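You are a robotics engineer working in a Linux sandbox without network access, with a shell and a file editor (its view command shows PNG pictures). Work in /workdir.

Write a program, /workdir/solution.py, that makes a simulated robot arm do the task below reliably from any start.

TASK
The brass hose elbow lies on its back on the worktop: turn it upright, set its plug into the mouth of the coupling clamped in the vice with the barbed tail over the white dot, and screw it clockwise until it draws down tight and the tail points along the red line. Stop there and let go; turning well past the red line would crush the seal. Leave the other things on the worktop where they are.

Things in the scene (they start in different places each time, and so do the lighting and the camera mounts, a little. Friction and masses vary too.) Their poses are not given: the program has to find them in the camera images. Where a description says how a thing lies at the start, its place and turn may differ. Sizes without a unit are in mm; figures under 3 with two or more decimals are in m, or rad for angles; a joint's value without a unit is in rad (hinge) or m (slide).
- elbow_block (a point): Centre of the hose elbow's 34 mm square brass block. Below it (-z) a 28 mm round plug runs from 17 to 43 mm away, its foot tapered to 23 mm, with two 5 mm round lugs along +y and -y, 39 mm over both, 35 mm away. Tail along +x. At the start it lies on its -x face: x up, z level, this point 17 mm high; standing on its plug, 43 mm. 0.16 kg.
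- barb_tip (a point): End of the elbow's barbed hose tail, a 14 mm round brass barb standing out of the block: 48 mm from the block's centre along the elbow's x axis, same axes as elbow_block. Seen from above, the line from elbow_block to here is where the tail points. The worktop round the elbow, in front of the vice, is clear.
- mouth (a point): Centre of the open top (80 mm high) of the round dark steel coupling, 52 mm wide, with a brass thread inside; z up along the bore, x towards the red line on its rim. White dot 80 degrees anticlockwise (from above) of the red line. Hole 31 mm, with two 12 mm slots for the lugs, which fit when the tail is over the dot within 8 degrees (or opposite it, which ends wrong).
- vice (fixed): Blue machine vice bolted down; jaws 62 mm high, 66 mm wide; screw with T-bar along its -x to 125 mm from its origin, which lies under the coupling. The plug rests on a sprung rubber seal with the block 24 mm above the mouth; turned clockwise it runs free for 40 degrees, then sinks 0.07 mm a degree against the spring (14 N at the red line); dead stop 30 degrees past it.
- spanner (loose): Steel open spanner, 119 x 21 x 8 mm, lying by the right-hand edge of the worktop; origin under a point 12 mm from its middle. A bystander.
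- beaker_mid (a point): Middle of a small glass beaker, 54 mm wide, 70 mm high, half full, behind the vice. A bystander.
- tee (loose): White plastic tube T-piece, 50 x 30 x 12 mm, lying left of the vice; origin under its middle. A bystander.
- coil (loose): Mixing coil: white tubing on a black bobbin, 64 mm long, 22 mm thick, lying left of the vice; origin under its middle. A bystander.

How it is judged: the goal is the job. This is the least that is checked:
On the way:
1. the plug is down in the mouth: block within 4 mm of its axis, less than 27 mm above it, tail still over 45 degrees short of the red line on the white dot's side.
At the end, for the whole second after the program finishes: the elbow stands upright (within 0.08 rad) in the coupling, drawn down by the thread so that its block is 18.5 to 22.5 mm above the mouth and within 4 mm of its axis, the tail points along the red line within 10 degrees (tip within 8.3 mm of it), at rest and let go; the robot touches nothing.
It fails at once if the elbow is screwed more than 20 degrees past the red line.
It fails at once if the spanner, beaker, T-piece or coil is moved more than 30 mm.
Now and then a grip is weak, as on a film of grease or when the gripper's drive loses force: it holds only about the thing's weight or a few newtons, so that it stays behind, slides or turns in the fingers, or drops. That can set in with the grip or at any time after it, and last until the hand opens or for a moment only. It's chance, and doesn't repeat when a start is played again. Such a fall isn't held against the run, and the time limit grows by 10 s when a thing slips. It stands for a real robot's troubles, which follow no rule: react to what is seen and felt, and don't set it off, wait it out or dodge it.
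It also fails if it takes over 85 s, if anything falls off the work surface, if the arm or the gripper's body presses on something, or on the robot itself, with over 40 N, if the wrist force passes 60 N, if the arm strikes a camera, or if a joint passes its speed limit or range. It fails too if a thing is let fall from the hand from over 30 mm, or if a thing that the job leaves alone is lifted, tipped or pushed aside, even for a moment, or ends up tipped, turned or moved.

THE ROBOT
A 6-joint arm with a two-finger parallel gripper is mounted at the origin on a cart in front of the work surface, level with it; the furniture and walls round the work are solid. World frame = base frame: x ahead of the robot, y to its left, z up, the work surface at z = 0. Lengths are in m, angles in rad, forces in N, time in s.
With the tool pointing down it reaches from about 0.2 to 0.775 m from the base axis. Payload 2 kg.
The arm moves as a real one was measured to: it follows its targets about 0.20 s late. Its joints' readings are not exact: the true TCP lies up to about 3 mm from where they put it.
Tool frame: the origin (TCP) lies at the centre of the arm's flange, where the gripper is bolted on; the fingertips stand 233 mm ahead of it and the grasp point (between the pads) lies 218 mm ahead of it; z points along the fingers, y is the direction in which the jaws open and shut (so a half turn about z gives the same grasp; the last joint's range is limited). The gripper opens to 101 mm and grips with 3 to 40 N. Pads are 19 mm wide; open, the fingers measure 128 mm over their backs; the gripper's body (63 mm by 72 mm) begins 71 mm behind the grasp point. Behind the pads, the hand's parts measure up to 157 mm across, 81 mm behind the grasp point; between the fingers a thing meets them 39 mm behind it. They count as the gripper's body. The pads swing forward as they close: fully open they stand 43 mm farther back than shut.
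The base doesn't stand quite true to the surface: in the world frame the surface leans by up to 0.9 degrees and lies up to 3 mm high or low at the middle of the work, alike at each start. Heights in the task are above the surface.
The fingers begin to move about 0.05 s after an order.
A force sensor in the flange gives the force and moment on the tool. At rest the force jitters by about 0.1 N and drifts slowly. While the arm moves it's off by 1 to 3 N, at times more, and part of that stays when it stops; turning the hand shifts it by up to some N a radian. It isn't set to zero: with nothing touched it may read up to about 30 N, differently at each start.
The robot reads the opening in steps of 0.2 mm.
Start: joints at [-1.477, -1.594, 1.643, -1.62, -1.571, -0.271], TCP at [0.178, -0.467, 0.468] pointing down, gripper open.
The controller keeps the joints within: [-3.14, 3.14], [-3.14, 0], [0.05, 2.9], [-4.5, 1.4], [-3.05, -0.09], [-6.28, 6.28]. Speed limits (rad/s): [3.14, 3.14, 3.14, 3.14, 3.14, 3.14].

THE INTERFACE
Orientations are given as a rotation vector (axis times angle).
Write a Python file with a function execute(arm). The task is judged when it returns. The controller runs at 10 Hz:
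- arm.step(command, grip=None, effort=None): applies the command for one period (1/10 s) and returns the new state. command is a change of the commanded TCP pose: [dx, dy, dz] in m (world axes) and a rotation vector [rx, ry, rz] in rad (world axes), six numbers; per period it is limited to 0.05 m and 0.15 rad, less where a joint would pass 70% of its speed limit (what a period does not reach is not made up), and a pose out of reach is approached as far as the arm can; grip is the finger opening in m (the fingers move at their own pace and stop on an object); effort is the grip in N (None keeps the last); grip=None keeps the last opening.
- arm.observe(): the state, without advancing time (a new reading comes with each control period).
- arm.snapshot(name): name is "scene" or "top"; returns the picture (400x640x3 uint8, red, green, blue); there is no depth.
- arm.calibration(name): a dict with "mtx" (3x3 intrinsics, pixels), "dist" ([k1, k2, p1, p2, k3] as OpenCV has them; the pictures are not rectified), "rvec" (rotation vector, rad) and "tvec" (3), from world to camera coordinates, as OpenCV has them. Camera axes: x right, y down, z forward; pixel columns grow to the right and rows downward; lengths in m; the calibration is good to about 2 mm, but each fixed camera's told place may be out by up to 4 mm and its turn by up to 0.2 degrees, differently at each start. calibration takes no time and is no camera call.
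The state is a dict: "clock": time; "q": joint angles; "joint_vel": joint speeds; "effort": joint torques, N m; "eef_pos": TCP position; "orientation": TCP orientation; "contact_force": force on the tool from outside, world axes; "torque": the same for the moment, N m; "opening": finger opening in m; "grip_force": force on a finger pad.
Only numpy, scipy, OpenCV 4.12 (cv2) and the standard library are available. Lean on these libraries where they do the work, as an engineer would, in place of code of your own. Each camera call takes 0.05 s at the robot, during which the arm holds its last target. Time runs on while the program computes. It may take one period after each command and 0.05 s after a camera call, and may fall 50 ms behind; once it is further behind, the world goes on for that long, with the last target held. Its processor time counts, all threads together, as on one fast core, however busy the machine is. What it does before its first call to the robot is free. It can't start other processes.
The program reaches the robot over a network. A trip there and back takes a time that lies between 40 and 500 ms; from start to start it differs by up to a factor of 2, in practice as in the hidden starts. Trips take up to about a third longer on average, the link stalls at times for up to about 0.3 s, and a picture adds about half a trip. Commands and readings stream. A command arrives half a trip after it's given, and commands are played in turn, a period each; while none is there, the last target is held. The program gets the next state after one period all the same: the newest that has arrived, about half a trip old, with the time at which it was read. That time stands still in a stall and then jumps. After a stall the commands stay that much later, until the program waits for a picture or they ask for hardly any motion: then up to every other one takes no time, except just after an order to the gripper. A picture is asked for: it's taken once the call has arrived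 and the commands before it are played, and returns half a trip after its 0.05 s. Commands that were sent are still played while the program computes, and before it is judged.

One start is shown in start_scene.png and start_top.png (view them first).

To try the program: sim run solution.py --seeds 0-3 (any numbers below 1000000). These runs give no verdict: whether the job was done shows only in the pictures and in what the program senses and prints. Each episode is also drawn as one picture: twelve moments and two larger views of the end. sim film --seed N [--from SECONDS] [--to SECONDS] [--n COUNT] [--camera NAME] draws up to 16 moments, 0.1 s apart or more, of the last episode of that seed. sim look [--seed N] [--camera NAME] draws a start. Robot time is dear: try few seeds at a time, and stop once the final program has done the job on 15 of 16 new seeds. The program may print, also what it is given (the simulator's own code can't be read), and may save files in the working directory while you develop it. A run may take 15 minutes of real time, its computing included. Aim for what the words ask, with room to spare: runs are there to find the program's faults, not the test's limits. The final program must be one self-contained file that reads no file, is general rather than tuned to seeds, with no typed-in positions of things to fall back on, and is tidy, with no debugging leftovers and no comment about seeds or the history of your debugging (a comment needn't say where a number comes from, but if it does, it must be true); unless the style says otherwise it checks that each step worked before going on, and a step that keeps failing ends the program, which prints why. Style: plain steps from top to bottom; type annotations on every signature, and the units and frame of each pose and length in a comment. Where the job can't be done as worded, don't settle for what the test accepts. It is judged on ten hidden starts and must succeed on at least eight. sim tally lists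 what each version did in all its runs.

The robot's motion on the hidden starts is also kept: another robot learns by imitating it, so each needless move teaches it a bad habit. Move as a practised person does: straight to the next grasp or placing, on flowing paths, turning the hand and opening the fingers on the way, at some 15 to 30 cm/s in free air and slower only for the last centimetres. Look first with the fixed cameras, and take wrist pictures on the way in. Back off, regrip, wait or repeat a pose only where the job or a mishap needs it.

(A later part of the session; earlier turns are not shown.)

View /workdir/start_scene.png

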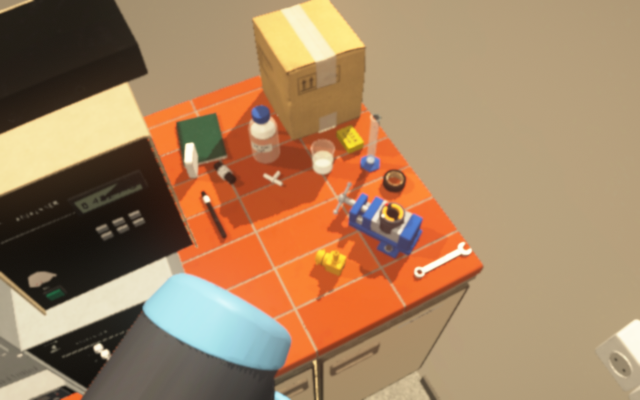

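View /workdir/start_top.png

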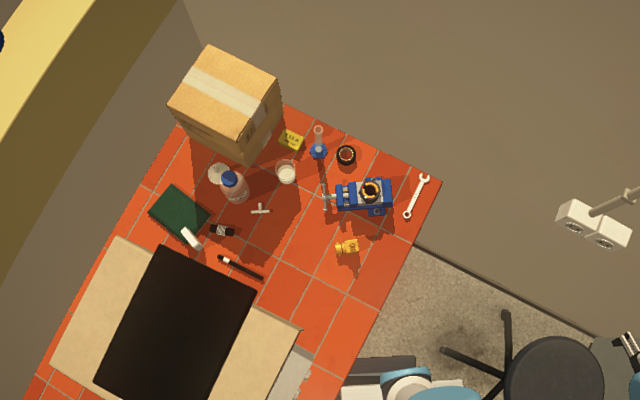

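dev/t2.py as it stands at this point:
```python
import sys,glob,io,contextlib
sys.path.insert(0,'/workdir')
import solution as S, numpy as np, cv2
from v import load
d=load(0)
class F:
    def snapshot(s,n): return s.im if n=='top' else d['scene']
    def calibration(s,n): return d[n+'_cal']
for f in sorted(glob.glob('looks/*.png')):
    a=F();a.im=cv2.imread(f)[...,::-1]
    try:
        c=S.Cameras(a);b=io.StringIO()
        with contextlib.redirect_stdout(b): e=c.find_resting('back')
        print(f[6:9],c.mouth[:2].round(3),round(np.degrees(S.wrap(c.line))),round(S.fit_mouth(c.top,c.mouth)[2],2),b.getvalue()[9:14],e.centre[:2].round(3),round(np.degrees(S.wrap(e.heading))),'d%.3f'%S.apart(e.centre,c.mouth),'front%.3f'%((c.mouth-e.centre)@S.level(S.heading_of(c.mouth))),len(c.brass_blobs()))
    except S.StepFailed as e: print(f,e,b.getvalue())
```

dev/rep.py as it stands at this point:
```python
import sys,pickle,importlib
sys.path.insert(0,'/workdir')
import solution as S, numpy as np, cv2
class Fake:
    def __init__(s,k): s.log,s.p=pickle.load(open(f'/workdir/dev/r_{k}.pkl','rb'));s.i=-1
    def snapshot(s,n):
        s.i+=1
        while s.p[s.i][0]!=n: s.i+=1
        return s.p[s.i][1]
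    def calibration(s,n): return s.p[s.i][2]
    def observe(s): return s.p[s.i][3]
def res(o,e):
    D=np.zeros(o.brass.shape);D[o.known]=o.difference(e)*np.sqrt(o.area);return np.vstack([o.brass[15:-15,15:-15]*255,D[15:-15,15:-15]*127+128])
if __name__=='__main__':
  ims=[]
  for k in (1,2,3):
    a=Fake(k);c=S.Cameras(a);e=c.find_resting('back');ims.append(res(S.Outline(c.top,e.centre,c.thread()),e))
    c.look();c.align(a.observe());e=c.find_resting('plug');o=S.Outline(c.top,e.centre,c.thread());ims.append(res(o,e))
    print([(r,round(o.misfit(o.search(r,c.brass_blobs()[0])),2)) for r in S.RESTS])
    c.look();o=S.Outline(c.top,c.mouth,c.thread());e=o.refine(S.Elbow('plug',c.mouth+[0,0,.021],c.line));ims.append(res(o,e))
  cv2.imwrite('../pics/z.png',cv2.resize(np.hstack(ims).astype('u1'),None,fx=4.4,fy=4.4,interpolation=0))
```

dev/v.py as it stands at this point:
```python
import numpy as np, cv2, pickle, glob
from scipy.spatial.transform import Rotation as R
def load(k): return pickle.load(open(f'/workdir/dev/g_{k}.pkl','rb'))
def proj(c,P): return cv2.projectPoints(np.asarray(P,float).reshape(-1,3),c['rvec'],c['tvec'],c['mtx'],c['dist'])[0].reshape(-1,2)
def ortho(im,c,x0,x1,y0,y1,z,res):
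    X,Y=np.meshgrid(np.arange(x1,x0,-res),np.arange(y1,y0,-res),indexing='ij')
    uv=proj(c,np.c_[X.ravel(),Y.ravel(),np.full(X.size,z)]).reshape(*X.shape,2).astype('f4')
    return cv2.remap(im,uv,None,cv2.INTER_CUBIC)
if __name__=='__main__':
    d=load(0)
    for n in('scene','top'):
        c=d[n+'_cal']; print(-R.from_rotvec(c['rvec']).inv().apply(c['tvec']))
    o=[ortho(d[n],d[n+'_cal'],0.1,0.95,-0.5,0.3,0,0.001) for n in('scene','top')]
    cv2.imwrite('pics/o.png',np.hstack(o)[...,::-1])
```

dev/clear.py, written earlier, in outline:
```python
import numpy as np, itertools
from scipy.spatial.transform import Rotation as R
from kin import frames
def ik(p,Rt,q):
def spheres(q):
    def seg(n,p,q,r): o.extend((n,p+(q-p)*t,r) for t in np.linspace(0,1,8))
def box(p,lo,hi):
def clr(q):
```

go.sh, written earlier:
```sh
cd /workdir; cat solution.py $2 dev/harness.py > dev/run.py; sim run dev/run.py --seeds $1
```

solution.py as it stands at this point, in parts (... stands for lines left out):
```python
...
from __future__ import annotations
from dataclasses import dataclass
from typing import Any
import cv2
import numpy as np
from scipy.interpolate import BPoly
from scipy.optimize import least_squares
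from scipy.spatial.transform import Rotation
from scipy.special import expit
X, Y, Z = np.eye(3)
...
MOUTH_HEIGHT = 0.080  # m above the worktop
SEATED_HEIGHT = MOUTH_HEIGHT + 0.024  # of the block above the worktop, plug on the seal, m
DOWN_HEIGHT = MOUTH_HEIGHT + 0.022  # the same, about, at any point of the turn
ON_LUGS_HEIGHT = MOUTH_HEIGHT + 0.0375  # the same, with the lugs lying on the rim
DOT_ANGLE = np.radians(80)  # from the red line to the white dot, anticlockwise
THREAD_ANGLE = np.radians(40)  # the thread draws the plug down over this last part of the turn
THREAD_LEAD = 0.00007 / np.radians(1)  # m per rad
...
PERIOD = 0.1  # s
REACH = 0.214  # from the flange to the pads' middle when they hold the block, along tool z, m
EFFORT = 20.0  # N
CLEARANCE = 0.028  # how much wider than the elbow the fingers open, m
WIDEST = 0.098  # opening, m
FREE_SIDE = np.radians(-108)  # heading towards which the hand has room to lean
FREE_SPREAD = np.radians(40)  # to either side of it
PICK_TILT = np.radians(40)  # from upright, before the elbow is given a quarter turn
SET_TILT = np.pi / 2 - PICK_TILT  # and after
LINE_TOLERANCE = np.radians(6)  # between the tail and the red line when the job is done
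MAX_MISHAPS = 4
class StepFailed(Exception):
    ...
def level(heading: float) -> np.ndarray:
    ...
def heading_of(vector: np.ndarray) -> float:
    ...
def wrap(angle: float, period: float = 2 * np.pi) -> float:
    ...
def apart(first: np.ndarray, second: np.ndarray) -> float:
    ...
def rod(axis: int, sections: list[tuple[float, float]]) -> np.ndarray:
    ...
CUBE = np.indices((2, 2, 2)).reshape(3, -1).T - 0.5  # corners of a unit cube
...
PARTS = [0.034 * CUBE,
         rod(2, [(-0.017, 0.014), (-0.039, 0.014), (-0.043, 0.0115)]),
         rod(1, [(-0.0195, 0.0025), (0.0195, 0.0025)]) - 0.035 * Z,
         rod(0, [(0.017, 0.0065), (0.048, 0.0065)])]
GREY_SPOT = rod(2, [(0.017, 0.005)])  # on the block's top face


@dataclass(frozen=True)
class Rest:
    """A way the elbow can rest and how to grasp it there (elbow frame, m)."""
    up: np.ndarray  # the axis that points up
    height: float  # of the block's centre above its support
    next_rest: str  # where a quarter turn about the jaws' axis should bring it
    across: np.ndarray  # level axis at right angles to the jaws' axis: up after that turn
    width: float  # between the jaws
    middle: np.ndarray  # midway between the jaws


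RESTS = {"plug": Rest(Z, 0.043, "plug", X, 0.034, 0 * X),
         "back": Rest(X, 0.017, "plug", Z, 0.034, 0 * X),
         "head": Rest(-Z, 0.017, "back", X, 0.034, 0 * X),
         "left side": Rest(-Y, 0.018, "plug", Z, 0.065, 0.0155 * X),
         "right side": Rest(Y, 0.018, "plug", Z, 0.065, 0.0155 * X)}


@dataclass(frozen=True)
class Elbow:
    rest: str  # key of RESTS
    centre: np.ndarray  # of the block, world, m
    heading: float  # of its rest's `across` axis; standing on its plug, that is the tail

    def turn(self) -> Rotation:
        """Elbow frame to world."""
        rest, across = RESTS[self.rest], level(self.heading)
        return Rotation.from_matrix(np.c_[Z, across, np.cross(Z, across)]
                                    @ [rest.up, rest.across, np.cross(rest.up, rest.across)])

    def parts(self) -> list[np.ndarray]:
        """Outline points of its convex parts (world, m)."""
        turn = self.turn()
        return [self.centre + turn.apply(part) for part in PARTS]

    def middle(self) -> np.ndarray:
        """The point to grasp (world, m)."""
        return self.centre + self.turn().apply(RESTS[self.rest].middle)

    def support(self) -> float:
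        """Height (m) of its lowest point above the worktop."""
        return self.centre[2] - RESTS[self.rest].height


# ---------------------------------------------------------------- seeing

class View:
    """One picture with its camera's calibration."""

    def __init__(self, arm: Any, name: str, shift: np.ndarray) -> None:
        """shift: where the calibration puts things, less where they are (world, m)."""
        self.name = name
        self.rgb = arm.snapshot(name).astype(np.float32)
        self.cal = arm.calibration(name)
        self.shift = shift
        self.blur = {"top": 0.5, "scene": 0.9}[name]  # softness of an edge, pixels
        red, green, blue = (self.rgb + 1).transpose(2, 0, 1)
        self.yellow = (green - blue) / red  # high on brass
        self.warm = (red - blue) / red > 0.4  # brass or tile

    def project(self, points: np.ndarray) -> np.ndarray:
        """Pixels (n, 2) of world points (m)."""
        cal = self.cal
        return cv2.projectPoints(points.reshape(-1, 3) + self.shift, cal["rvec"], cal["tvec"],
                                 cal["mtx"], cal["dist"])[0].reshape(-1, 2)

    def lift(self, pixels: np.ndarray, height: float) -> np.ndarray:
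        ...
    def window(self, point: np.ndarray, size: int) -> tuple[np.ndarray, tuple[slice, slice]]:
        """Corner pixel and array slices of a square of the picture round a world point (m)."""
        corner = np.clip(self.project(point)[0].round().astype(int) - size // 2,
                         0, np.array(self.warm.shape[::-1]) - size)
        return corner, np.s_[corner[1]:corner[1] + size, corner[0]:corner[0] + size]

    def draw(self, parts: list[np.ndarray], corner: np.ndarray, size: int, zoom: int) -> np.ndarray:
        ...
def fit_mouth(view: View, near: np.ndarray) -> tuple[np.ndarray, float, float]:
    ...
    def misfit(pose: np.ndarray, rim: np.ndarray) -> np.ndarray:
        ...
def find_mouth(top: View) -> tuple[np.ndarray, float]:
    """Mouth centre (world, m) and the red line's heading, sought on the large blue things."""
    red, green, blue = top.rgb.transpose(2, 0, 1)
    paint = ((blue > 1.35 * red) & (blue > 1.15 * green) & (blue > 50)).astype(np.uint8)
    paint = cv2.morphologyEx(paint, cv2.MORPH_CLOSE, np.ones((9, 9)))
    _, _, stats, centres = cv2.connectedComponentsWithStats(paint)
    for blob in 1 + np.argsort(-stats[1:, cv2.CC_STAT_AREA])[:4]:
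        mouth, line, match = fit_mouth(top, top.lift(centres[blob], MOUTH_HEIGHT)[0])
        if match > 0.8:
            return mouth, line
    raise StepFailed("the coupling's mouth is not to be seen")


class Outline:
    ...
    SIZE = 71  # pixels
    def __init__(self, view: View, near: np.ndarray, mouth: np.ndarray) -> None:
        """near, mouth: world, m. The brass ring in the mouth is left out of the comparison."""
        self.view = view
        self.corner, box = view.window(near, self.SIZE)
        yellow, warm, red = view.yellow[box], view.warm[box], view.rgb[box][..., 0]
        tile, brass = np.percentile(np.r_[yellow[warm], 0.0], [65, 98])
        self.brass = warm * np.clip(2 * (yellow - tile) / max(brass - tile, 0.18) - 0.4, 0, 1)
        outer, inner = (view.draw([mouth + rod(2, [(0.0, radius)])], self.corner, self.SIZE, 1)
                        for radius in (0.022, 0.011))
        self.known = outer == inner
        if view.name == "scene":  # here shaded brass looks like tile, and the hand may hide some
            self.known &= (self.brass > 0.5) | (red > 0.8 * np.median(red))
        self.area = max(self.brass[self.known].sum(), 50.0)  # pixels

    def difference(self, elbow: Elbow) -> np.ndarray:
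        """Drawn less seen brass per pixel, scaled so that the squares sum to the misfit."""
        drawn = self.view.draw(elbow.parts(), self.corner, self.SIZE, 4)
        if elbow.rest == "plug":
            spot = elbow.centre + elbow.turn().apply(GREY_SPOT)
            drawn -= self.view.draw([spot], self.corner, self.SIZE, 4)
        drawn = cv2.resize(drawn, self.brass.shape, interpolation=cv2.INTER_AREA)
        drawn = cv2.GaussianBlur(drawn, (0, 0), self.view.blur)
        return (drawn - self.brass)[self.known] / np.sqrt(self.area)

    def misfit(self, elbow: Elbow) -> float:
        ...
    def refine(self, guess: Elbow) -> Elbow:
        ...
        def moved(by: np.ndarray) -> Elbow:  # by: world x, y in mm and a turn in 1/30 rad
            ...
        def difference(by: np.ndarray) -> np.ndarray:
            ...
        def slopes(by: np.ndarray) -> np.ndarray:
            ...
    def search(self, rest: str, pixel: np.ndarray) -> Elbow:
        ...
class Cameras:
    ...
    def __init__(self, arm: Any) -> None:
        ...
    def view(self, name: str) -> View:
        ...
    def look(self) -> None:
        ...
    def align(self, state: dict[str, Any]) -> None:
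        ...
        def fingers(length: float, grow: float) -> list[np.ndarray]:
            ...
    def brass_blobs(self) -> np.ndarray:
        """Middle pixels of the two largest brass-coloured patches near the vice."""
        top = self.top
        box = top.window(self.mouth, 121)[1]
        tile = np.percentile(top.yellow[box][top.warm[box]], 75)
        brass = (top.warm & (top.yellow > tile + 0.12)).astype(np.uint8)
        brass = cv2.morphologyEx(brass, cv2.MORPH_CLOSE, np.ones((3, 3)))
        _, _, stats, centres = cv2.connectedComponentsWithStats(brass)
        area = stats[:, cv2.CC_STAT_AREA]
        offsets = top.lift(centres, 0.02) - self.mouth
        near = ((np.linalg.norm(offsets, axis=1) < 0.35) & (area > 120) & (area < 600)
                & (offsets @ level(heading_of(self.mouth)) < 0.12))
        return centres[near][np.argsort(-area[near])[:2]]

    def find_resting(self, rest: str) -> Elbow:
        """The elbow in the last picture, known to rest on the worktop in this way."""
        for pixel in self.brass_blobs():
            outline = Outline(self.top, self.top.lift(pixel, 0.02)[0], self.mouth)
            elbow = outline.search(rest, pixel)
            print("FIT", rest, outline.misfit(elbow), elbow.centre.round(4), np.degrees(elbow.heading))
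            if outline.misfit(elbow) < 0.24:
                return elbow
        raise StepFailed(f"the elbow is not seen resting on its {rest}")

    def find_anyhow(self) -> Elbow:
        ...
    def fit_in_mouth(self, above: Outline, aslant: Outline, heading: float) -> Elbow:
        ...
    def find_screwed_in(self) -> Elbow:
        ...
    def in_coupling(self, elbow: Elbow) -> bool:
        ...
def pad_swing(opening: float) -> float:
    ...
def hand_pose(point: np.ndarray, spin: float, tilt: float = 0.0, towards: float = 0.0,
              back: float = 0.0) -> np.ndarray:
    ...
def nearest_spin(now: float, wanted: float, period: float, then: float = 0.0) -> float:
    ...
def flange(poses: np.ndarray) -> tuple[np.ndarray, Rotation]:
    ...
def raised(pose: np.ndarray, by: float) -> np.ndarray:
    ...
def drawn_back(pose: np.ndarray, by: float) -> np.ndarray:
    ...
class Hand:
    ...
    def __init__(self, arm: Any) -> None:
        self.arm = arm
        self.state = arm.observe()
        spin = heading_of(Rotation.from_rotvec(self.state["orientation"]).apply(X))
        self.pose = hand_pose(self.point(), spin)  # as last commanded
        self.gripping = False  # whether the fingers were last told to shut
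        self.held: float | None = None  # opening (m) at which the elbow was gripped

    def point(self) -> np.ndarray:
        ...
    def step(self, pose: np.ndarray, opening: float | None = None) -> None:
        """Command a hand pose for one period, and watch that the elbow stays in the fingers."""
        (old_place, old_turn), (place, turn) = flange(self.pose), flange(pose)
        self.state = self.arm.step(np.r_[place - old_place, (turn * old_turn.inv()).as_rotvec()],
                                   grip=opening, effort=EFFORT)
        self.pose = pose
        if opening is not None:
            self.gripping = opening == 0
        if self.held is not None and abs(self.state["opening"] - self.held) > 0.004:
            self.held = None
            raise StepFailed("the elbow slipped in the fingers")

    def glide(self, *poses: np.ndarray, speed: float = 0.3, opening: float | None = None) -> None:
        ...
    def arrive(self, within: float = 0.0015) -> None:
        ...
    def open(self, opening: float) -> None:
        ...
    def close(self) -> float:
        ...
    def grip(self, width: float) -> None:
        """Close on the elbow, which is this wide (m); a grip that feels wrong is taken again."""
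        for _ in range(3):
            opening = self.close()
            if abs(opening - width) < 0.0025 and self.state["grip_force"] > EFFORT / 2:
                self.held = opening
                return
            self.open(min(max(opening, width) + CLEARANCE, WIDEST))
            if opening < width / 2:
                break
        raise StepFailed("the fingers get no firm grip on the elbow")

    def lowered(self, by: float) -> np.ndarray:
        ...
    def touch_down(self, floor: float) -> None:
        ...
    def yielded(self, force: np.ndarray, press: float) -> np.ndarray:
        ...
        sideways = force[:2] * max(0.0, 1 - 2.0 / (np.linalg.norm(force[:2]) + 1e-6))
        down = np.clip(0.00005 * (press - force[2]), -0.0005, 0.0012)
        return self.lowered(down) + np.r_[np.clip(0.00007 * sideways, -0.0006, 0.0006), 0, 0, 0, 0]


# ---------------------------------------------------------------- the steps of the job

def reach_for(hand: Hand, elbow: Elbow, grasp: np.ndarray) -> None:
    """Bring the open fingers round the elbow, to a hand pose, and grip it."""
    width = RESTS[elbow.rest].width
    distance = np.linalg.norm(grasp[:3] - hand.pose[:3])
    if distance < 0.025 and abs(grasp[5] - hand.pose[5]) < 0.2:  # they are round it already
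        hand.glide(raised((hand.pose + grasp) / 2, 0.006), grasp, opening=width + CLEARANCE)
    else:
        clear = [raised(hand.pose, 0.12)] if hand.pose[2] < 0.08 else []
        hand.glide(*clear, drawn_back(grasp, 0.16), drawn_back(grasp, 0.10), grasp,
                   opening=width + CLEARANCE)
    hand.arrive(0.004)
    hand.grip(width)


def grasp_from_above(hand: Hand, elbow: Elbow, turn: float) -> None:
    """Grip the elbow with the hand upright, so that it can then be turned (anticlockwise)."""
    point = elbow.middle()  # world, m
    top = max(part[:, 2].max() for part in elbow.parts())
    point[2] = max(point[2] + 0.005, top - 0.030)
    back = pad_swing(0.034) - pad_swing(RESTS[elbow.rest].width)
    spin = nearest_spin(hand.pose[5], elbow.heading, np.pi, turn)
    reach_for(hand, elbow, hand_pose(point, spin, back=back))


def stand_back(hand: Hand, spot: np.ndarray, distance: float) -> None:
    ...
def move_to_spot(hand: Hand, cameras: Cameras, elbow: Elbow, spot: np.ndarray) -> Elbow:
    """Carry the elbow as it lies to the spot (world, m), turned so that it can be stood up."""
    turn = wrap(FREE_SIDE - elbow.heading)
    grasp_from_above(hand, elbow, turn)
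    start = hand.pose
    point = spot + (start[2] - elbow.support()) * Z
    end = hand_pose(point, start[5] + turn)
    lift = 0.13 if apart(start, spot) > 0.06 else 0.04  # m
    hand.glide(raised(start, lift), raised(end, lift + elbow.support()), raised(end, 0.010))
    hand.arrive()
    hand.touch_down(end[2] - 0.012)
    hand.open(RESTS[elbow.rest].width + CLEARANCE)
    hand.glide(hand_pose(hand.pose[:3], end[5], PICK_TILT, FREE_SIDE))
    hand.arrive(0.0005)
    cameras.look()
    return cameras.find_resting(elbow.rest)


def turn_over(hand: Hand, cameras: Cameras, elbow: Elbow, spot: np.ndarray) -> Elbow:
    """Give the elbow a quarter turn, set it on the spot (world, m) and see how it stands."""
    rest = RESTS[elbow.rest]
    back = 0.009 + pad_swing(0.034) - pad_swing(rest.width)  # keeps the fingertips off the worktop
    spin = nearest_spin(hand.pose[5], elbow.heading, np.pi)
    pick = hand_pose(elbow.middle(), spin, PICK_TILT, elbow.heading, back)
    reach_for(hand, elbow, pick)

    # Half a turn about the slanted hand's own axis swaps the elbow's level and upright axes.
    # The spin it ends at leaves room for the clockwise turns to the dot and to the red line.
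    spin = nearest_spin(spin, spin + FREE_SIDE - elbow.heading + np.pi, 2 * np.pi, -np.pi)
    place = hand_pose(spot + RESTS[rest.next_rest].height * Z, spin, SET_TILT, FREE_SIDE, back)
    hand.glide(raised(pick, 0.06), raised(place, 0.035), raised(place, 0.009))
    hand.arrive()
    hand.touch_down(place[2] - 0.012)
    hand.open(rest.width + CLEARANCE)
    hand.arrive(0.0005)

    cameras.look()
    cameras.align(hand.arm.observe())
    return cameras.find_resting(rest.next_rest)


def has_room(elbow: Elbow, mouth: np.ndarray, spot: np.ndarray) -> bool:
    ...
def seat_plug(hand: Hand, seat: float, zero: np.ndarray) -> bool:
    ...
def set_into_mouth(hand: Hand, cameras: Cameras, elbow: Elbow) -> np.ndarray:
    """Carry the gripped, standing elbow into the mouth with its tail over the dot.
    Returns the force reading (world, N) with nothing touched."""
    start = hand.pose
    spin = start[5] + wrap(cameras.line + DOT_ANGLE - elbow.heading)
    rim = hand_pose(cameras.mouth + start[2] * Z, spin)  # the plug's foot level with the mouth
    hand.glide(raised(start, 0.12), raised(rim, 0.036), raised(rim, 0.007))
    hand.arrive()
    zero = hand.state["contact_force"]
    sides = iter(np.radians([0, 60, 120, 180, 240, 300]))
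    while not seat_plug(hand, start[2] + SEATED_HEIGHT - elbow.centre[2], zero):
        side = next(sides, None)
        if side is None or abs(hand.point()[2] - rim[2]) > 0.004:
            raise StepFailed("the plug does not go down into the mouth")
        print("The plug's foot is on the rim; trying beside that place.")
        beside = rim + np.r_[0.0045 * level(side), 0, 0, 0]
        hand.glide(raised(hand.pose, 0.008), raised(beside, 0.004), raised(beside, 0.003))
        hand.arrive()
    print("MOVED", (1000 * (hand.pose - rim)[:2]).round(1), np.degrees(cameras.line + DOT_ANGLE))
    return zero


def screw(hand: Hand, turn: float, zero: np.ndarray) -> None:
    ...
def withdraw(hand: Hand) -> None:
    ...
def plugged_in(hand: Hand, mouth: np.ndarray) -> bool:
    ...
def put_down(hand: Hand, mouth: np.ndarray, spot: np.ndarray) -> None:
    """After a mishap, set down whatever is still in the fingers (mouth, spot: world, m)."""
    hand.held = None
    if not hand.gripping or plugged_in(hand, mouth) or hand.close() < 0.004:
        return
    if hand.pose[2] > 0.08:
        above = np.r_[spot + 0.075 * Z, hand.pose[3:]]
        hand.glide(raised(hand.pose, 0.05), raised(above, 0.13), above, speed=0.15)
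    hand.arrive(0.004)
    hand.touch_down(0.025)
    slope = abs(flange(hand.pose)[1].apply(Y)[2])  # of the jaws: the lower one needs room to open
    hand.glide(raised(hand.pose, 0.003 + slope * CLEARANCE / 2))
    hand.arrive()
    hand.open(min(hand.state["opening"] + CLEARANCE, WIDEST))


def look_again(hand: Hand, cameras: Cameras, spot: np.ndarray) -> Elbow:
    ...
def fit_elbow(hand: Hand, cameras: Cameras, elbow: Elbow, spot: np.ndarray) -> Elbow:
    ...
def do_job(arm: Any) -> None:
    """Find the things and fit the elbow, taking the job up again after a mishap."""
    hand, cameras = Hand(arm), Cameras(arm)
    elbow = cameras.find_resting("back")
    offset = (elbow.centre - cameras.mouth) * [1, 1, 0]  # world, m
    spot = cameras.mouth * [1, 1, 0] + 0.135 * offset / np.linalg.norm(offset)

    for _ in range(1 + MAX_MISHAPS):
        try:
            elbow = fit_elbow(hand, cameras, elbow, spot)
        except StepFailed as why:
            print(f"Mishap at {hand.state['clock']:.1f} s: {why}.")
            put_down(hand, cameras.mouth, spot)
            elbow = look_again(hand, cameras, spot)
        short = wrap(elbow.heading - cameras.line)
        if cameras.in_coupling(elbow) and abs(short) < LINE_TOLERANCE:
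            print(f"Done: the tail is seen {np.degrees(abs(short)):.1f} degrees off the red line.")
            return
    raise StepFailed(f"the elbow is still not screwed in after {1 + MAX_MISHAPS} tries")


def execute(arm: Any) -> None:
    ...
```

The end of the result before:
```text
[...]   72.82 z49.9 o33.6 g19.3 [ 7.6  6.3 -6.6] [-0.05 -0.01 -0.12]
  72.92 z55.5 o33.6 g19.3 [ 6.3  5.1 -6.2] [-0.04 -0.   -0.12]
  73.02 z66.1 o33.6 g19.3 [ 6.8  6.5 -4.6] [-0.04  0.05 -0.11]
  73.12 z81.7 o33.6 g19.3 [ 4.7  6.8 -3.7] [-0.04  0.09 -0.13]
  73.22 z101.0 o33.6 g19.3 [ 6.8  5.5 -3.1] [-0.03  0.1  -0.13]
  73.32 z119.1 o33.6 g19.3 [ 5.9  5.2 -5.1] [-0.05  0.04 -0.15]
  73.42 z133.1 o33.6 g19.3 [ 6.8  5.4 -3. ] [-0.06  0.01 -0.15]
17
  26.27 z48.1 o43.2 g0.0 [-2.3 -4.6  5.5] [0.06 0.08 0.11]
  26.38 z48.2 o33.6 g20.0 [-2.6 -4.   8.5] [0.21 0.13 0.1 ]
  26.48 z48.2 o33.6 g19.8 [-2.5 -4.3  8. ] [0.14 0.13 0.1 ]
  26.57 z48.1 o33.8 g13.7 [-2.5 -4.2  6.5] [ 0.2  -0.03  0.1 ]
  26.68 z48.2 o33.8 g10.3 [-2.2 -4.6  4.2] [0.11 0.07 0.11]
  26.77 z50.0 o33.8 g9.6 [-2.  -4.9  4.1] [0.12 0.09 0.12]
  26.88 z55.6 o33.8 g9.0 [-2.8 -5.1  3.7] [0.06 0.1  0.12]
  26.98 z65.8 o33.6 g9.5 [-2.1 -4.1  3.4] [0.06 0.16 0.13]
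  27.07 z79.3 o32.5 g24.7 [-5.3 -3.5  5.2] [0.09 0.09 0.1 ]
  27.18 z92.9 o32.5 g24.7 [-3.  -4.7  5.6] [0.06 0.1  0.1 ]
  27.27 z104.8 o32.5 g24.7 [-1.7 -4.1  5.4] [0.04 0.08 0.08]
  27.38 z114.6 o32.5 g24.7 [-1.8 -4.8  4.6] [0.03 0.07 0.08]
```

```bash
cd /workdir; python3 - <<'E'
s=open('solution.py').read()
def rep(a,b):
    global s
    assert s.count(a)==1,a
    s=s.replace(a,b)
def between(a,b,new):
    global s
    i=s.index(a);j=s.index(b,i) if b else len(s);s=s[:i]+new+s[j:]
between('        self.yellow =','\n    def project','''        yellow = (green - blue) / red  # higher on brass than on tile, lit or shaded
        warm = (red - blue) / red > 0.4  # brass or tile
        glaring = red > 230  # where the red channel clips, tile looks yellower
        tile = np.where(glaring, np.percentile(np.r_[yellow[warm & glaring], 0.23], 60), 0.23)
        self.brass = warm * np.clip((yellow - tile - 0.05) / 0.11, 0, 1)  # share of each pixel
''')
rep('self.warm.shape','self.brass.shape')
between('        yellow, warm, red = view','        outer, inner','''        self.brass, red = view.brass[box], view.rgb[box][..., 0]
''')
between('        box = top.window(self.mouth, 121)','        _, _, stats, centres = cv2.connectedComponentsWithStats(brass)','''        brass = cv2.morphologyEx((top.brass > 0.6).astype(np.uint8), cv2.MORPH_CLOSE, np.ones((3, 3)))
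''')
# grasps
between('@dataclass(frozen=True)\nclass Rest','@dataclass(frozen=True)\nclass Elbow','''@dataclass(frozen=True)
class Hold:
    """Where the jaws take the elbow."""
    width: float  # between the jaws, m
    middle: np.ndarray  # midway between them, elbow frame, m


BY_BLOCK = Hold(0.034, np.zeros(3))  # jaws along y
BY_ENDS = Hold(0.065, 0.0155 * X)  # jaws along x, on the block's back and the tail's tip
BY_PLUG = Hold(0.028, -0.030 * Z)  # jaws along x


@dataclass(frozen=True)
class Rest:
    """A way the elbow can rest, and how to handle it from there."""
    up: np.ndarray  # the axis that points up, elbow frame
    height: float  # of the block's centre above its support, m
    across: np.ndarray  # level axis at right angles to the jaws' axis, elbow frame
    next_rest: str  # after a quarter turn that brings `across` up
    turn_hold: Hold = BY_BLOCK  # for that turn
    carry_hold: Hold = BY_BLOCK  # from above


RESTS = {"plug": Rest(Z, 0.043, X, "back"),
         "back": Rest(X, 0.017, Z, "plug"),
         "head": Rest(-Z, 0.017, X, "back"),
         "left side": Rest(-Y, 0.018, Z, "plug", BY_ENDS, BY_PLUG),
         "right side": Rest(Y, 0.018, Z, "plug", BY_ENDS, BY_PLUG)}


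''')
rep('''    def middle(self) -> np.ndarray:
        """The point to grasp (world, m)."""
        return self.centre + self.turn().apply(RESTS[self.rest].middle)''','''    def middle(self, hold: Hold) -> np.ndarray:
        """The point to grasp (world, m)."""
        return self.centre + self.turn().apply(hold.middle)''')
rep('''def reach_for(hand: Hand, elbow: Elbow, grasp: np.ndarray) -> None:
    """Bring the open fingers round the elbow, to a hand pose, and grip it."""
    width = RESTS[elbow.rest].width
''','''def reach_for(hand: Hand, grasp: np.ndarray, width: float) -> None:
    """Bring the open fingers round the elbow, to a hand pose, and grip it at this width (m)."""
''')
rep('''    point = elbow.middle()  # world, m
''','''    hold = RESTS[elbow.rest].carry_hold
    point = elbow.middle(hold)  # world, m
''')
rep('pad_swing(RESTS[elbow.rest].width)','pad_swing(hold.width)')
rep('reach_for(hand, elbow, hand_pose(point, spin, back=back))','reach_for(hand, hand_pose(point, spin, back=back), hold.width)')
rep('''    hand.open(RESTS[elbow.rest].width + CLEARANCE)
    hand.glide(hand_pose(hand.pose[:3], end[5], PICK_TILT, FREE_SIDE))
''','''    hand.open(RESTS[elbow.rest].turn_hold.width + CLEARANCE)
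    hand.glide(hand_pose(hand.pose[:3], end[5], SET_TILT, FREE_SIDE, 0.01))
''')
rep('''    point = spot + (start[2] - elbow.support()) * Z
''','''    point = spot + Rotation.from_rotvec(turn * Z).apply(start[:3] - elbow.centre)
    point[2] = start[2] - elbow.support()
''')
rep('''    rest = RESTS[elbow.rest]
    back = 0.009 + pad_swing(0.034) - pad_swing(rest.width)''','''    rest, hold = RESTS[elbow.rest], RESTS[elbow.rest].turn_hold
    back = 0.009 + pad_swing(0.034) - pad_swing(hold.width)''')
rep('elbow.middle(), spin','elbow.middle(hold), spin')
rep('reach_for(hand, elbow, pick)','reach_for(hand, pick, hold.width)')
rep('hand.open(rest.width + CLEARANCE)','hand.open(hold.width + CLEARANCE)')
# slides
rep('''        self.held: float | None = None  # opening (m) at which the elbow was gripped
''','''        self.held: float | None = None  # opening (m) at which the elbow was gripped
        self.play = 0.004  # change of that opening (m) that counts as a slip
''')
rep('self.held) > 0.004:','self.held) > self.play:')
rep('''                self.held = opening
''','''                self.held, self.play = opening, 0.004
''')
rep('''    hand.glide(raised(start, 0.12), raised(rim, 0.036), raised(rim, 0.007))
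    hand.arrive()
''','''    firmness = hand.state["grip_force"]  # N; it changes when the block slides along the pads
    hand.play = 0.0008  # the pads toe in when the block has slid down to their tips
    hand.glide(raised(start, 0.14), raised(rim, 0.045), raised(rim, 0.030), raised(rim, 0.007))
    hand.arrive()
    hand.play = 0.004
    slid = abs(hand.state["grip_force"] - firmness) > 3
''')
rep('if side is None or abs','if slid or side is None or abs')
rep('''    if hand.pose[2] > 0.08:
        above = np.r_[spot + 0.075 * Z, hand.pose[3:]]
        hand.glide(raised(hand.pose, 0.05), raised(above, 0.13), above, speed=0.15)
''','''    above = np.r_[spot + 0.085 * Z, hand.pose[3:]]
    if apart(hand.pose, mouth) < 0.09:
        hand.glide(raised(hand.pose, 0.05), raised(above, 0.12), above, speed=0.15)
    elif hand.pose[2] > above[2]:
        hand.glide(raised(above, 0.03), above, speed=0.15)
''')
open('solution.py','w').write(s)
E
cd dev; python3 t2.py > t2.out; grep -c not t2.out; grep -o ' 0\.[0-9]* \[0.[345]' t2.out | sort | tail -4
cat > r4.py <<'E'
from rep import *
import io,contextlib
for k in list(range(1,12))+[15,16,17]:
    a=Fake(k);b=io.StringIO()
    with contextlib.redirect_stdout(b):
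        c=S.Cameras(a);c.find_resting('back')
        if k==15: c.look()
        c.look();c.align(a.observe());c.find_resting('plug')
        if k>3: a.i=len(a.p)-3;c.look();c.find_screwed_in()
    import re;print(k,re.sub(r'(\.\d{4})\d+',r'\1',b.getvalue().replace('\n',' | ')))
E
python3 r4.py
```

```text
2
 0.097 [0.5
 0.117 [0.4
 0.6576748490333557 [0.5
 0.7174662947654724 [0.4
1 FIT back 0.0415 [0.4884 0.0679 0.017 ] 272.0720 | ALIGN 0.0722 | SHIFT [-3.7  6.5  0. ] | FIT plug 0.0457 [0.4901 0.0679 0.043 ] 251.7797 | 
2 FIT back 0.0330 [0.4712 0.1298 0.017 ] 238.0981 | ALIGN 0.0634 | SHIFT [1.7 0.8 0. ] | FIT plug 0.0435 [0.5038 0.1304 0.043 ] 251.5043 | 
3 FIT back 0.0308 [0.4778 0.1209 0.017 ] 246.8723 | ALIGN 0.0876 | SHIFT [3.1 1.6 0. ] | FIT plug 0.0509 [0.4902 0.1201 0.043 ] 251.9799 | 
4 FIT back 0.0592 [0.4677 0.06   0.017 ] 282.1010 | ALIGN 0.0818 | SHIFT [ 0.9  0.  -0. ] | FIT plug 0.1071 [0.4907 0.0748 0.043 ] 251.0019 | LUGS 0.1898 0.6065 | END 0.1896 [-0.002 -0.     0.022] 3.5936 | 
5 FIT back 0.0384 [0.5171 0.0909 0.017 ] 260.9937 | ALIGN 0.0547 | SHIFT [-5.8  2.2 -0. ] | FIT plug 0.0629 [0.5189 0.0914 0.043 ] 250.8261 | LUGS 0.0902 0.2844 | END 0.1110 [-0.001   0.0012  0.022 ] 1.0223 | 
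6 FIT back 0.0331 [0.4133 0.0947 0.017 ] 243.3350 | ALIGN 0.0551 | SHIFT [-2.1  1.8  0. ] | FIT plug 0.0631 [0.4792 0.0964 0.043 ] 250.6701 | LUGS 0.1016 0.3360 | END 0.1078 [-0.0008  0.0013  0.022 ] 1.7673 | 
7 FIT back 0.0676 [0.516  0.0182 0.017 ] 258.7449 | ALIGN 0.1017 | SHIFT [-0.9  0.5  0. ] | FIT plug 0.0699 [0.5311 0.0278 0.043 ] 251.3877 | LUGS 0.0701 0.3676 | END 0.0973 [-0.0001 -0.0001  0.022 ] -0.3864 | 
8 FIT back 0.0395 [0.4851 0.0518 0.017 ] 244.3754 | ALIGN 0.1167 | SHIFT [ 0.5  3.4 -0. ] | FIT plug 0.0443 [0.4971 0.063  0.043 ] 251.4544 | LUGS 0.0500 0.5625 | END 0.1161 [-0.0004 -0.0005  0.022 ] 2.2195 | 
9 FIT back 0.0310 [0.456  0.0523 0.017 ] 231.2290 | ALIGN 0.0831 | SHIFT [ 5.   2.9 -0. ] | FIT plug 0.0593 [0.4941 0.0744 0.043 ] 251.7431 | LUGS 0.1041 0.6213 | END 0.1815 [-0.0009  0.0005  0.022 ] 1.1571 | 
10 FIT back 0.0323 [0.4241 0.1121 0.017 ] 264.6138 | ALIGN 0.0903 | SHIFT [-1.8 -0.7  0. ] | FIT plug 0.0567 [0.4494 0.1267 0.043 ] 251.2366 | LUGS 0.1318 0.5455 | END 0.1251 [-0.0018  0.0006  0.022 ] 1.0991 | 
11 FIT back 0.0369 [0.4139 0.0862 0.017 ] 241.7978 | ALIGN 0.0684 | SHIFT [-0.3  5.2  0. ] | FIT plug 0.0725 [0.4926 0.0898 0.043 ] 251.6386 | LUGS 0.0763 0.6582 | END 0.1120 [-0.0009 -0.0003  0.022 ] 1.5763 | 
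15 FIT back 0.0393 [0.4859 0.1318 0.017 ] 259.0179 | ALIGN 0.0513 | SHIFT [ 1.4  3.3 -0. ] | FIT plug 0.0644 [0.5221 0.1394 0.043 ] 251.4407 | LUGS 0.0978 0.3438 | END 0.0976 [-0.002  -0.0005  0.022 ] 1.7474 | 
16 FIT back 0.0302 [0.4692 0.0662 0.017 ] 269.9766 | ALIGN 0.0691 | SHIFT [-2.2 -2.1  0. ] | FIT plug 0.0388 [0.508  0.0684 0.043 ] 251.3694 | LUGS 0.0920 0.3980 | END 0.1514 [-0.0006  0.0001  0.022 ] 1.5649 | 
17 FIT back 0.0428 [0.4249 0.1105 0.017 ] 261.7314 | ALIGN 0.0589 | SHIFT [-1.9  3.7  0. ] | FIT plug 0.0864 [0.4731 0.106  0.043 ] 251.1450 | LUGS 0.0712 0.4545 | END 0.1792 [-0.002   0.0007  0.022 ] -0.4435 |
```

```bash
cd /workdir; grep not dev/t2.out; python3 - <<'E'
s=open('solution.py').read()
a='''        tile = np.where(glaring, np.percentile(np.r_[yellow[warm & glaring], 0.23], 60), 0.23)
'''
b='''        tile = np.full_like(yellow, 0.23)
        if np.count_nonzero(warm & glaring) > 0.25 * np.count_nonzero(warm):
            tile[glaring] = np.percentile(yellow[warm & glaring], 60)
'''
assert a in s
open('solution.py','w').write(s.replace(a,b))
E
cd dev; for i in $(seq 160 219); do p=$(sim look --seed $i --camera top | sed 's/picture: //'); mv $p looks/$i.png; done; python3 t2.py > t2.out; grep not t2.out; grep -oP ' 0\.\d+ \[0.[345]' t2.out | sort | tail -5; grep -oP 'd0\.\d+' t2.out | sort | head -4;  grep -oP '\] -\d+ d' t2.out | tr -d ']d' | sort -n | sed -n '1,3p;118,120p'; grep -oP '\] \d+ 0\.\d+ ' t2.out | awk '{print $3}' | sort | head -3; python3 r4.py | grep -oP '(back|plug|END) 0\.\d+' | sort | tr '\n' ' '
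```

```text
looks/127.png the elbow is not seen resting on its back FIT back 0.7174662947654724 [0.4985 0.1206 0.017 ] 61.35369731647186
looks/151.png the elbow is not seen resting on its back FIT back 0.6576748490333557 [0.5312 0.0654 0.017 ] 278.9346911218374
 0.102 [0.4
 0.117 [0.4
 0.125 [0.5
 0.152 [0.5
 0.223 [0.4
d0.095
d0.103
d0.110
d0.116
 -129 
 -128 
 -121 
 -76 
 -72 
 -70 
0.84
0.86
0.87
END 0.0973 END 0.0976 END 0.1078 END 0.1110 END 0.1120 END 0.1161 END 0.1251 END 0.1514 END 0.1792 END 0.1815 END 0.1896 back 0.0302 back 0.0308 back 0.0310 back 0.0323 back 0.0330 back 0.0331 back 0.0369 back 0.0384 back 0.0393 back 0.0395 back 0.0415 back 0.0428 back 0.0592 back 0.0676 plug 0.0388 plug 0.0435 plug 0.0443 plug 0.0457 plug 0.0509 plug 0.0567 plug 0.0593 plug 0.0629 plug 0.0631 plug 0.0644 plug 0.0699 plug 0.0725 plug 0.0864 plug 0.1071
```

```bash
cd /workdir/dev; grep -P ' 0\.(223|152|125) \[|d0\.(095|103|110)|\] -(70|72|129) d' t2.out; cat > r5.py <<'E'
from rep import *
from v import load
import re
d=load(0)
class F:
    def snapshot(s,n): return s.im if n=='top' else d['scene']
    def calibration(s,n): return d[n+'_cal']
o=[];p=[]
for l in open('t2.out'):
    if re.search(r' 0\.(223|152|125) \[|d0\.(095|103|110)',l):
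        a=F();a.im=cv2.imread(f'looks/{l[:3]}.png')[...,::-1];v=S.View(a,'top',np.zeros(3))
        o.append(v.rgb[170:280,310:400,::-1]);p.append(np.dstack([v.brass[170:280,310:400]*255]*3))
cv2.imwrite('../pics/z.png',cv2.resize(np.vstack([np.hstack(o),np.hstack(p)]).astype('u1'),None,fx=3,fy=3,interpolation=0))
E
python3 r5.py
```

View /workdir/pics/z.png

```text
129 [0.631 0.109] 84 0.94 0.032 [0.483 0.127] -70 d0.149 front0.143 1
148 [0.638 0.109] 64 0.92 0.046 [0.543 0.104] -96 d0.095 front0.095 1
165 [0.629 0.149] 140 0.95 0.073 [0.52  0.135] -85 d0.110 front0.109 1
171 [0.648 0.099] 71 0.94 0.223 [0.47  0.145] -84 d0.183 front0.168 1
174 [0.616 0.164] 122 0.94 0.038 [0.453 0.158] -72 d0.164 front0.160 1
190 [0.64  0.158] 60 0.92 0.152 [0.512 0.186] -80 d0.130 front0.117 1
195 [0.636 0.105] 94 0.94 0.051 [0.507 0.075] -129 d0.133 front0.132 1
208 [0.631 0.14 ] 126 0.92 0.073 [0.537 0.097] -83 d0.103 front0.101 1
219 [0.674 0.09 ] 67 0.93 0.125 [0.527 0.134] -113 d0.154 front0.140 1
```

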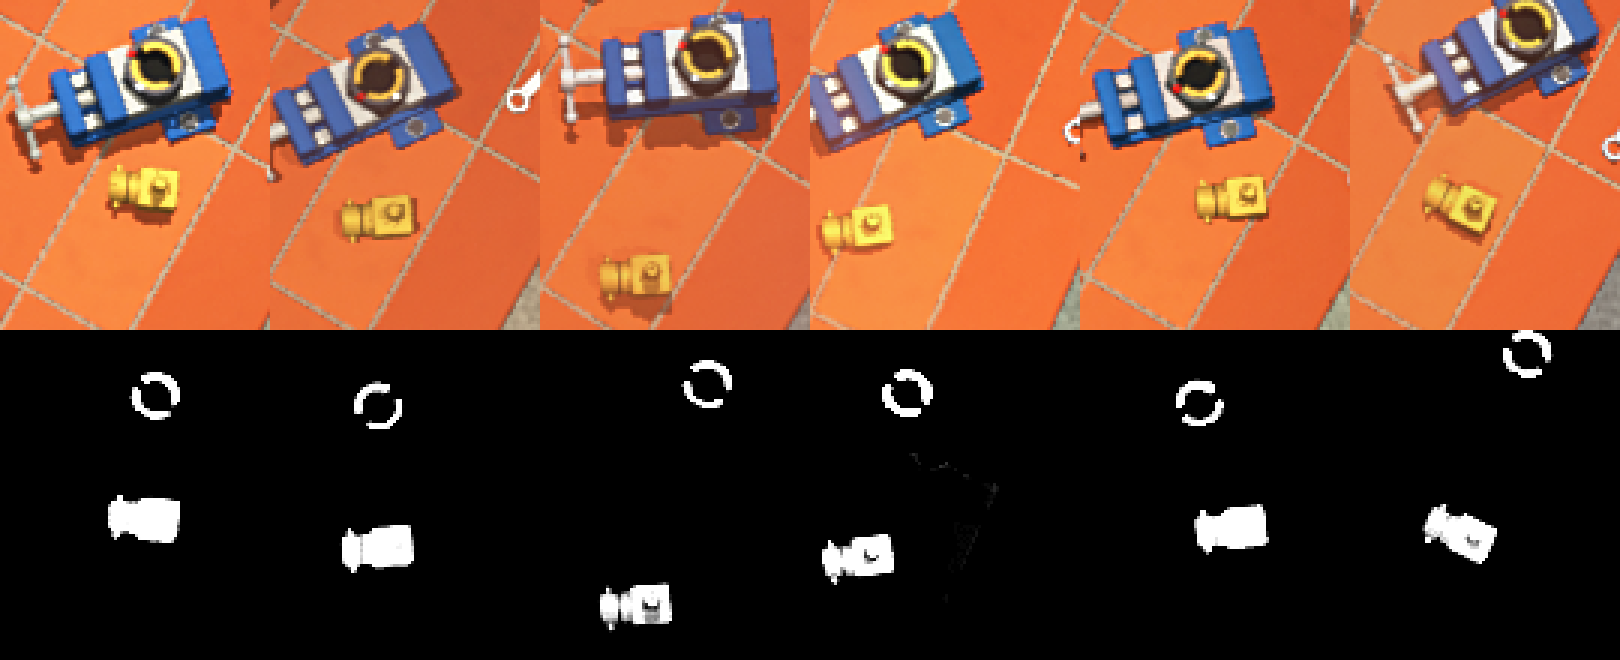

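```bash
cd /workdir; python3 - <<'E'
s=open('solution.py').read()
def rep(a,b):
    global s
    assert s.count(a)==1,a
    s=s.replace(a,b)
rep("tile = np.full_like(yellow, 0.23)","tile = np.full_like(yellow, min(0.23, np.percentile(yellow[warm & ~glaring], 20)))")
rep("match > 0.8","match > 0.65")
rep('''    def find_resting(self, rest: str) -> Elbow:
        """The elbow in the last picture, known to rest on the worktop in this way."""''','''    def find_resting(self, rest: str, tolerance: float = 0.24) -> Elbow:
        """The elbow in the last picture, resting on the worktop in this way, within a misfit."""''')
rep("outline.misfit(elbow) < 0.24","outline.misfit(elbow) < tolerance")
rep('cameras.find_resting("back")','cameras.find_resting("back", tolerance=0.5)')
open('solution.py','w').write(s)
E
cd dev; python3 t2.py > t2.out; grep not t2.out; grep -oP ' 0\.\d+ \[0.[345]' t2.out | sort | tail -5;python3 r4.py | grep -oP '(back|plug|END) 0\.\d+' | sort | tr '\n' ' '; for s in 148 171 208 129; do sh go.sh $s & sleep 2; done; wait
```

```text
 0.067 [0.4
 0.067 [0.5
 0.082 [0.4
 0.087 [0.4
 0.119 [0.5
END 0.0881 END 0.0881 END 0.0883 END 0.1041 END 0.1079 END 0.1110 END 0.1251 END 0.1313 END 0.1374 END 0.1489 END 0.1766 back 0.0231 back 0.0256 back 0.0265 back 0.0270 back 0.0285 back 0.0286 back 0.0292 back 0.0302 back 0.0323 back 0.0331 back 0.0357 back 0.0368 back 0.0384 back 0.0518 plug 0.0355 plug 0.0388 plug 0.0392 plug 0.0424 plug 0.0433 plug 0.0510 plug 0.0530 plug 0.0537 plug 0.0548 plug 0.0548 plug 0.0567 plug 0.0583 plug 0.0629 plug 0.0631 seed 148: ran (22.69 s, 0.17 s of it while the program computed)
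  peaks (forces smoothed over 0.04 s; joint_speed as a share of its limit): {'wrist_N': 15.08, 'joint_speed': 0.44}
  printed:
    FIT back 0.03003961220383644 [0.5219 0.1007 0.017 ] 264.099922840677
    TOUCH [0.4812 0.0925 0.0498] 8.35
    ALIGN 0.07819186
    SHIFT [ 0.4 -1.7  0. ]
    FIT plug 0.0462789386510849 [0.4839 0.0994 0.043 ] 252.1284397933945
    SEAT 0.000608699149974995 [-1.8 -1.1  6.6] 16.7917
    MOVED [0. 0.] 143.29033561318337
    LUGS 0.08732295781373978 0.5240612030029297
    END 0.12022817134857178 [-0.0019  0.0006  0.022 ] 0.3173888500868826
    Done: the tail is seen 0.3 degrees off the red line.
    log 18
seed 208: ran (21.92 s, 0.16 s of it while the program computed)
  peaks (forces smoothed over 0.04 s; joint_speed as a share of its limit): {'wrist_N': 22.67, 'joint_speed': 0.44}
  printed:
    FIT back 0.03260588273406029 [0.508  0.0827 0.017 ] 277.48446868440914
    TOUCH [0.4798 0.0645 0.0468] 8.65
    ALIGN 0.052350905
    SHIFT [-1.3  1.3  0. ]
    FIT plug 0.04698745906352997 [0.4833 0.0711 0.043 ] 251.46961174370117
    SEAT 0.0010267419855767845 [-2.5 -0.7  8.2] 16.1833
    MOVED [-0. -0.] 206.07202200959145
    LUGS 0.13816621899604797 0.6055423021316528
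    END 0.13070498406887054 [-0.0008 -0.0003  0.022 ] 1.8308865858237768
    Done: the tail is seen 1.8 degrees off the red line.
    log 19
seed 148 drawn, picture: /workdir/pics/film_37_148.png
1 run
seed 171: ran (22.58 s, 0.18 s of it while the program computed)
  peaks (forces smoothed over 0.04 s; joint_speed as a share of its limit): {'wrist_N': 17.21, 'joint_speed': 0.41}
  printed:
    FIT back 0.08662953227758408 [0.4523 0.1271 0.017 ] 277.95775756191165
    TOUCH [0.4976 0.1102 0.0487] 8.5667
    ALIGN 0.13746437
    SHIFT [1.2 1.3 0. ]
    FIT plug 0.11807499825954437 [0.5034 0.1249 0.043 ] 252.98227211150416
    SEAT 0.0009208207915408217 [-0.3 -1.   7.3] 16.85
    MOVED [ 0.3 -0.3] 153.21104795014213
    LUGS 0.12151744961738586 0.5678770542144775
    END 0.17373377084732056 [-0.0014  0.0009  0.022 ] 1.2370623729546768
    Done: the tail is seen 1.2 degrees off the red line.
    log 20
seed 129: ran (21.77 s, 0.16 s of it while the program computed)
  peaks (forces smoothed over 0.04 s; joint_speed as a share of its limit): {'wrist_N': 11.34, 'joint_speed': 0.42}
  printed:
    FIT back 0.023314237594604492 [0.4813 0.1133 0.017 ] 286.7290413660188
    TOUCH [0.4928 0.1043 0.0484] 8.25
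    ALIGN 0.06700347
    SHIFT [-0.8  0.5  0. ]
    FIT plug 0.039732933044433594 [0.4955 0.1109 0.043 ] 251.57551200247573
    SEAT 0.0012217269207983328 [-3.4  0.5  8.1] 16.1583
    MOVED [0. 0.] 160.66253899915557
    LUGS 0.09650872647762299 0.6049503087997437
    END 0.13127481937408447 [-0.002   0.0002  0.022 ] 0.3750980233530907
    Done: the tail is seen 0.4 degrees off the red line.
    log 21
seed 208 drawn, picture: /workdir/pics/film_39_208.png
1 run
seed 129 drawn, picture: /workdir/pics/film_40_129.png
1 run
seed 171 drawn, picture: /workdir/pics/film_38_171.png
1 run
```

```bash
cd /workdir/dev; python3 - <<'E'
import pickle,numpy as np
for k in (13,14,16,17):
    log,_=pickle.load(open(f'r_{k}.pkl','rb'));v=np.abs([s['joint_vel'] for s in log]);i,j=np.unravel_index(v.argmax(),v.shape);print(k,log[i]['clock'],j,v.max().round(2),log[i]['q'].round(2))
E
cat > kinsim.py <<'E'
import sys;sys.path.insert(0,'/workdir')
import solution as S, numpy as np, io, contextlib
from clear import *
OB['ana'][1][2]=.56
def selfc(q):
    Sp=spheres(q);A=[s for s in Sp if s[0] in('w2','w3','grip')];B=[s for s in Sp if s[0]=='upper']+[('b',np.array([0,0,z]),.075) for z in(0,.1,.2)]
    a=np.array([s[1] for s in A]);b=np.array([s[1] for s in B]);return round((np.linalg.norm(a[:,None]-b,axis=2)-np.array([s[2] for s in A])[:,None]-[s[2] for s in B]).min(),3)
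class Arm:
    def __init__(s):
        s.q=np.array([-1.477308,-1.5939,1.6434,-1.6203,-1.5708,-.271308]);T=frames(s.q)[-1];s.p=T[:3,3];s.r=R.from_matrix(T[:3,:3]@RZ);s.t=0;s.o=.1;s.Q=[s.q];s.mx=0;s.w=.034
    def observe(s): return dict(clock=s.t,eef_pos=s.p,orientation=s.r.as_rotvec(),contact_force=np.zeros(3),opening=s.o,grip_force=20.*(s.o==s.w))
    def step(s,c,grip=None,effort=None):
        s.p=s.p+c[:3];s.r=R.from_rotvec(c[3:])*s.r;s.t+=.1;s.mx=max(s.mx,np.linalg.norm(c[:3])/.05,np.linalg.norm(c[3:])/.15)
        if grip is not None: s.o=max(grip,s.w)
        s.q=ik(s.p,s.r.as_matrix(),s.q);s.Q.append(s.q);return s.observe()
class Cam:
    def look(s):pass
    def align(s,x):pass
    def in_coupling(s,e):return False
    def find_screwed_in(s):pass
    def find_resting(s,r):return S.Elbow(r,s.spot+S.Z*S.RESTS[r].height,S.FREE_SIDE)
S.seat_plug=lambda h,seat,z:(h.glide(np.r_[h.pose[:2],seat,h.pose[3:]]),True)[1]
S.Hand.yielded=lambda s,f,p:s.pose
if __name__=='__main__':
  for e,hs in [((.41,.14),(-130,-70)),((.41,.07),(-130,-70)),((.52,.015),(-125,-75)),((.52,.135),(-70,))]:
   for hd in hs:
    for m,l in [((.56,.19),130),((.66,.19),30),((.64,.06),30)]:
      if np.hypot(m[0]-e[0],m[1]-e[1])<.11: continue
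      a=Arm();h=S.Hand(a);c=Cam();c.mouth=np.r_[m,.08];c.line=np.radians(l);el=S.Elbow('back',np.r_[e,.017],np.radians(hd));o=(el.centre-c.mouth)*[1,1,0];c.spot=c.mouth*[1,1,0]+.135*o/np.linalg.norm(o)
      room=S.has_room(el,c.mouth,c.spot)
      with contextlib.redirect_stdout(io.StringIO()): S.fit_elbow(h,c,el,c.spot)
      Q=np.array(a.Q);cl=[clr(q) for q in Q[::3]];i=min(range(len(cl)),key=lambda i:cl[i])
      print(e,hd,m,room,cl[i],i*.3,'self',min(selfc(q) for q in Q[::3]),'dq',np.abs(np.diff(Q,axis=0)).max().round(2),'lim',round(a.mx,2),'q3',Q[:,2].max().round(2),'q4',Q[:,3].min().round(2),'q5',Q[:,4].max().round(2),'q6',Q[:,5].min().round(1),Q[:,5].max().round(1))
E
python3 kinsim.py | sed 's/np.float64//g'
```

```text
13 26.3083 5 1.38 [-0.6  -1.42  2.19 -2.03 -0.77 -1.46]
14 32.9167 5 1.83 [-0.53 -1.65  2.14 -1.91 -0.98 -1.37]
16 19.3667 5 1.83 [-0.6  -1.6   2.03 -1.82 -1.04 -1.53]
17 14.9833 5 1.97 [-0.62 -1.66  2.07 -1.75 -0.97 -1.62]
(0.41, 0.14) -130 (0.56, 0.19) True ((0.017), 'ana', 'elb') 1.7999999999999998 self 0.03 dq 0.21 lim 0.89 q3 2.73 q4 -2.67 q5 -0.75 q6 -2.0 1.7
(0.41, 0.14) -130 (0.66, 0.19) True ((0.017), 'ana', 'elb') 1.7999999999999998 self 0.03 dq 0.21 lim 0.89 q3 2.73 q4 -2.67 q5 -0.71 q6 -1.8 2.7
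(0.41, 0.14) -130 (0.64, 0.06) True ((0.017), 'ana', 'elb') 1.7999999999999998 self 0.03 dq 0.21 lim 0.89 q3 2.73 q4 -2.67 q5 -0.74 q6 -2.0 2.5
(0.41, 0.14) -70 (0.56, 0.19) True ((0.039), 'ana', 'w2') 9.9 self 0.117 dq 0.14 lim 0.88 q3 2.47 q4 -2.29 q5 -0.75 q6 -2.0 1.0
(0.41, 0.14) -70 (0.66, 0.19) True ((0.051), 'ana', 'elb') 12.299999999999999 self 0.177 dq 0.13 lim 0.87 q3 2.26 q4 -2.38 q5 -0.71 q6 -1.8 2.7
(0.41, 0.14) -70 (0.64, 0.06) True ((0.071), 'wall', 'w2') 15.899999999999999 self 0.18 dq 0.13 lim 0.87 q3 2.24 q4 -2.26 q5 -0.74 q6 -2.0 2.5
(0.41, 0.07) -130 (0.56, 0.19) True ((0.04), 'ana', 'elb') 1.7999999999999998 self 0.052 dq 0.16 lim 0.89 q3 2.67 q4 -2.4 q5 -0.77 q6 -2.1 1.5
(0.41, 0.07) -130 (0.66, 0.19) True ((0.04), 'ana', 'elb') 1.7999999999999998 self 0.052 dq 0.16 lim 0.89 q3 2.67 q4 -2.4 q5 -0.72 q6 -1.9 2.7
(0.41, 0.07) -130 (0.64, 0.06) True ((0.04), 'ana', 'elb') 1.7999999999999998 self 0.052 dq 0.16 lim 0.89 q3 2.67 q4 -2.4 q5 -0.77 q6 -2.1 2.5
(0.41, 0.07) -70 (0.56, 0.19) True ((0.071), 'ana', 'w2') 9.9 self 0.147 dq 0.16 lim 0.88 q3 2.38 q4 -2.25 q5 -0.77 q6 -2.1 1.0
(0.41, 0.07) -70 (0.66, 0.19) True ((0.051), 'ana', 'elb') 12.0 self 0.189 dq 0.14 lim 0.87 q3 2.21 q4 -2.31 q5 -0.72 q6 -1.9 2.7
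(0.41, 0.07) -70 (0.64, 0.06) True ((0.071), 'wall', 'w2') 15.6 self 0.187 dq 0.13 lim 0.87 q3 2.21 q4 -2.22 q5 -0.77 q6 -2.1 2.5
(0.52, 0.015) -125 (0.56, 0.19) True ((0.094), 'hood', 'w2') 11.1 self 0.161 dq 0.18 lim 0.88 q3 2.32 q4 -2.43 q5 -0.76 q6 -2.1 1.5
(0.52, 0.015) -125 (0.66, 0.19) True ((0.051), 'ana', 'elb') 12.6 self 0.161 dq 0.14 lim 0.87 q3 2.32 q4 -2.43 q5 -0.73 q6 -1.9 2.7
(0.52, 0.015) -125 (0.64, 0.06) True ((0.071), 'wall', 'w2') 16.2 self 0.161 dq 0.14 lim 0.87 q3 2.32 q4 -2.43 q5 -0.8 q6 -2.2 2.5
(0.52, 0.015) -75 (0.56, 0.19) True ((-0.006), 'wall', 'w3') 2.1 self 0.204 dq 0.18 lim 0.88 q3 2.15 q4 -2.21 q5 -0.76 q6 -2.1 1.0
(0.52, 0.015) -75 (0.66, 0.19) True ((-0.006), 'wall', 'w3') 2.1 self 0.219 dq 0.14 lim 0.88 q3 2.06 q4 -2.23 q5 -0.73 q6 -1.9 2.7
(0.52, 0.015) -75 (0.64, 0.06) True ((-0.006), 'wall', 'w3') 2.1 self 0.208 dq 0.14 lim 0.88 q3 2.12 q4 -2.18 q5 -0.8 q6 -2.2 2.5
(0.52, 0.135) -70 (0.66, 0.19) True ((0.034), 'wall', 'w3') 2.4 self 0.185 dq 0.13 lim 0.87 q3 2.22 q4 -2.33 q5 -0.72 q6 -1.8 2.7
(0.52, 0.135) -70 (0.64, 0.06) True ((0.034), 'wall', 'w3') 2.4 self 0.181 dq 0.13 lim 0.87 q3 2.24 q4 -2.31 q5 -0.72 q6 -1.9 2.5
```

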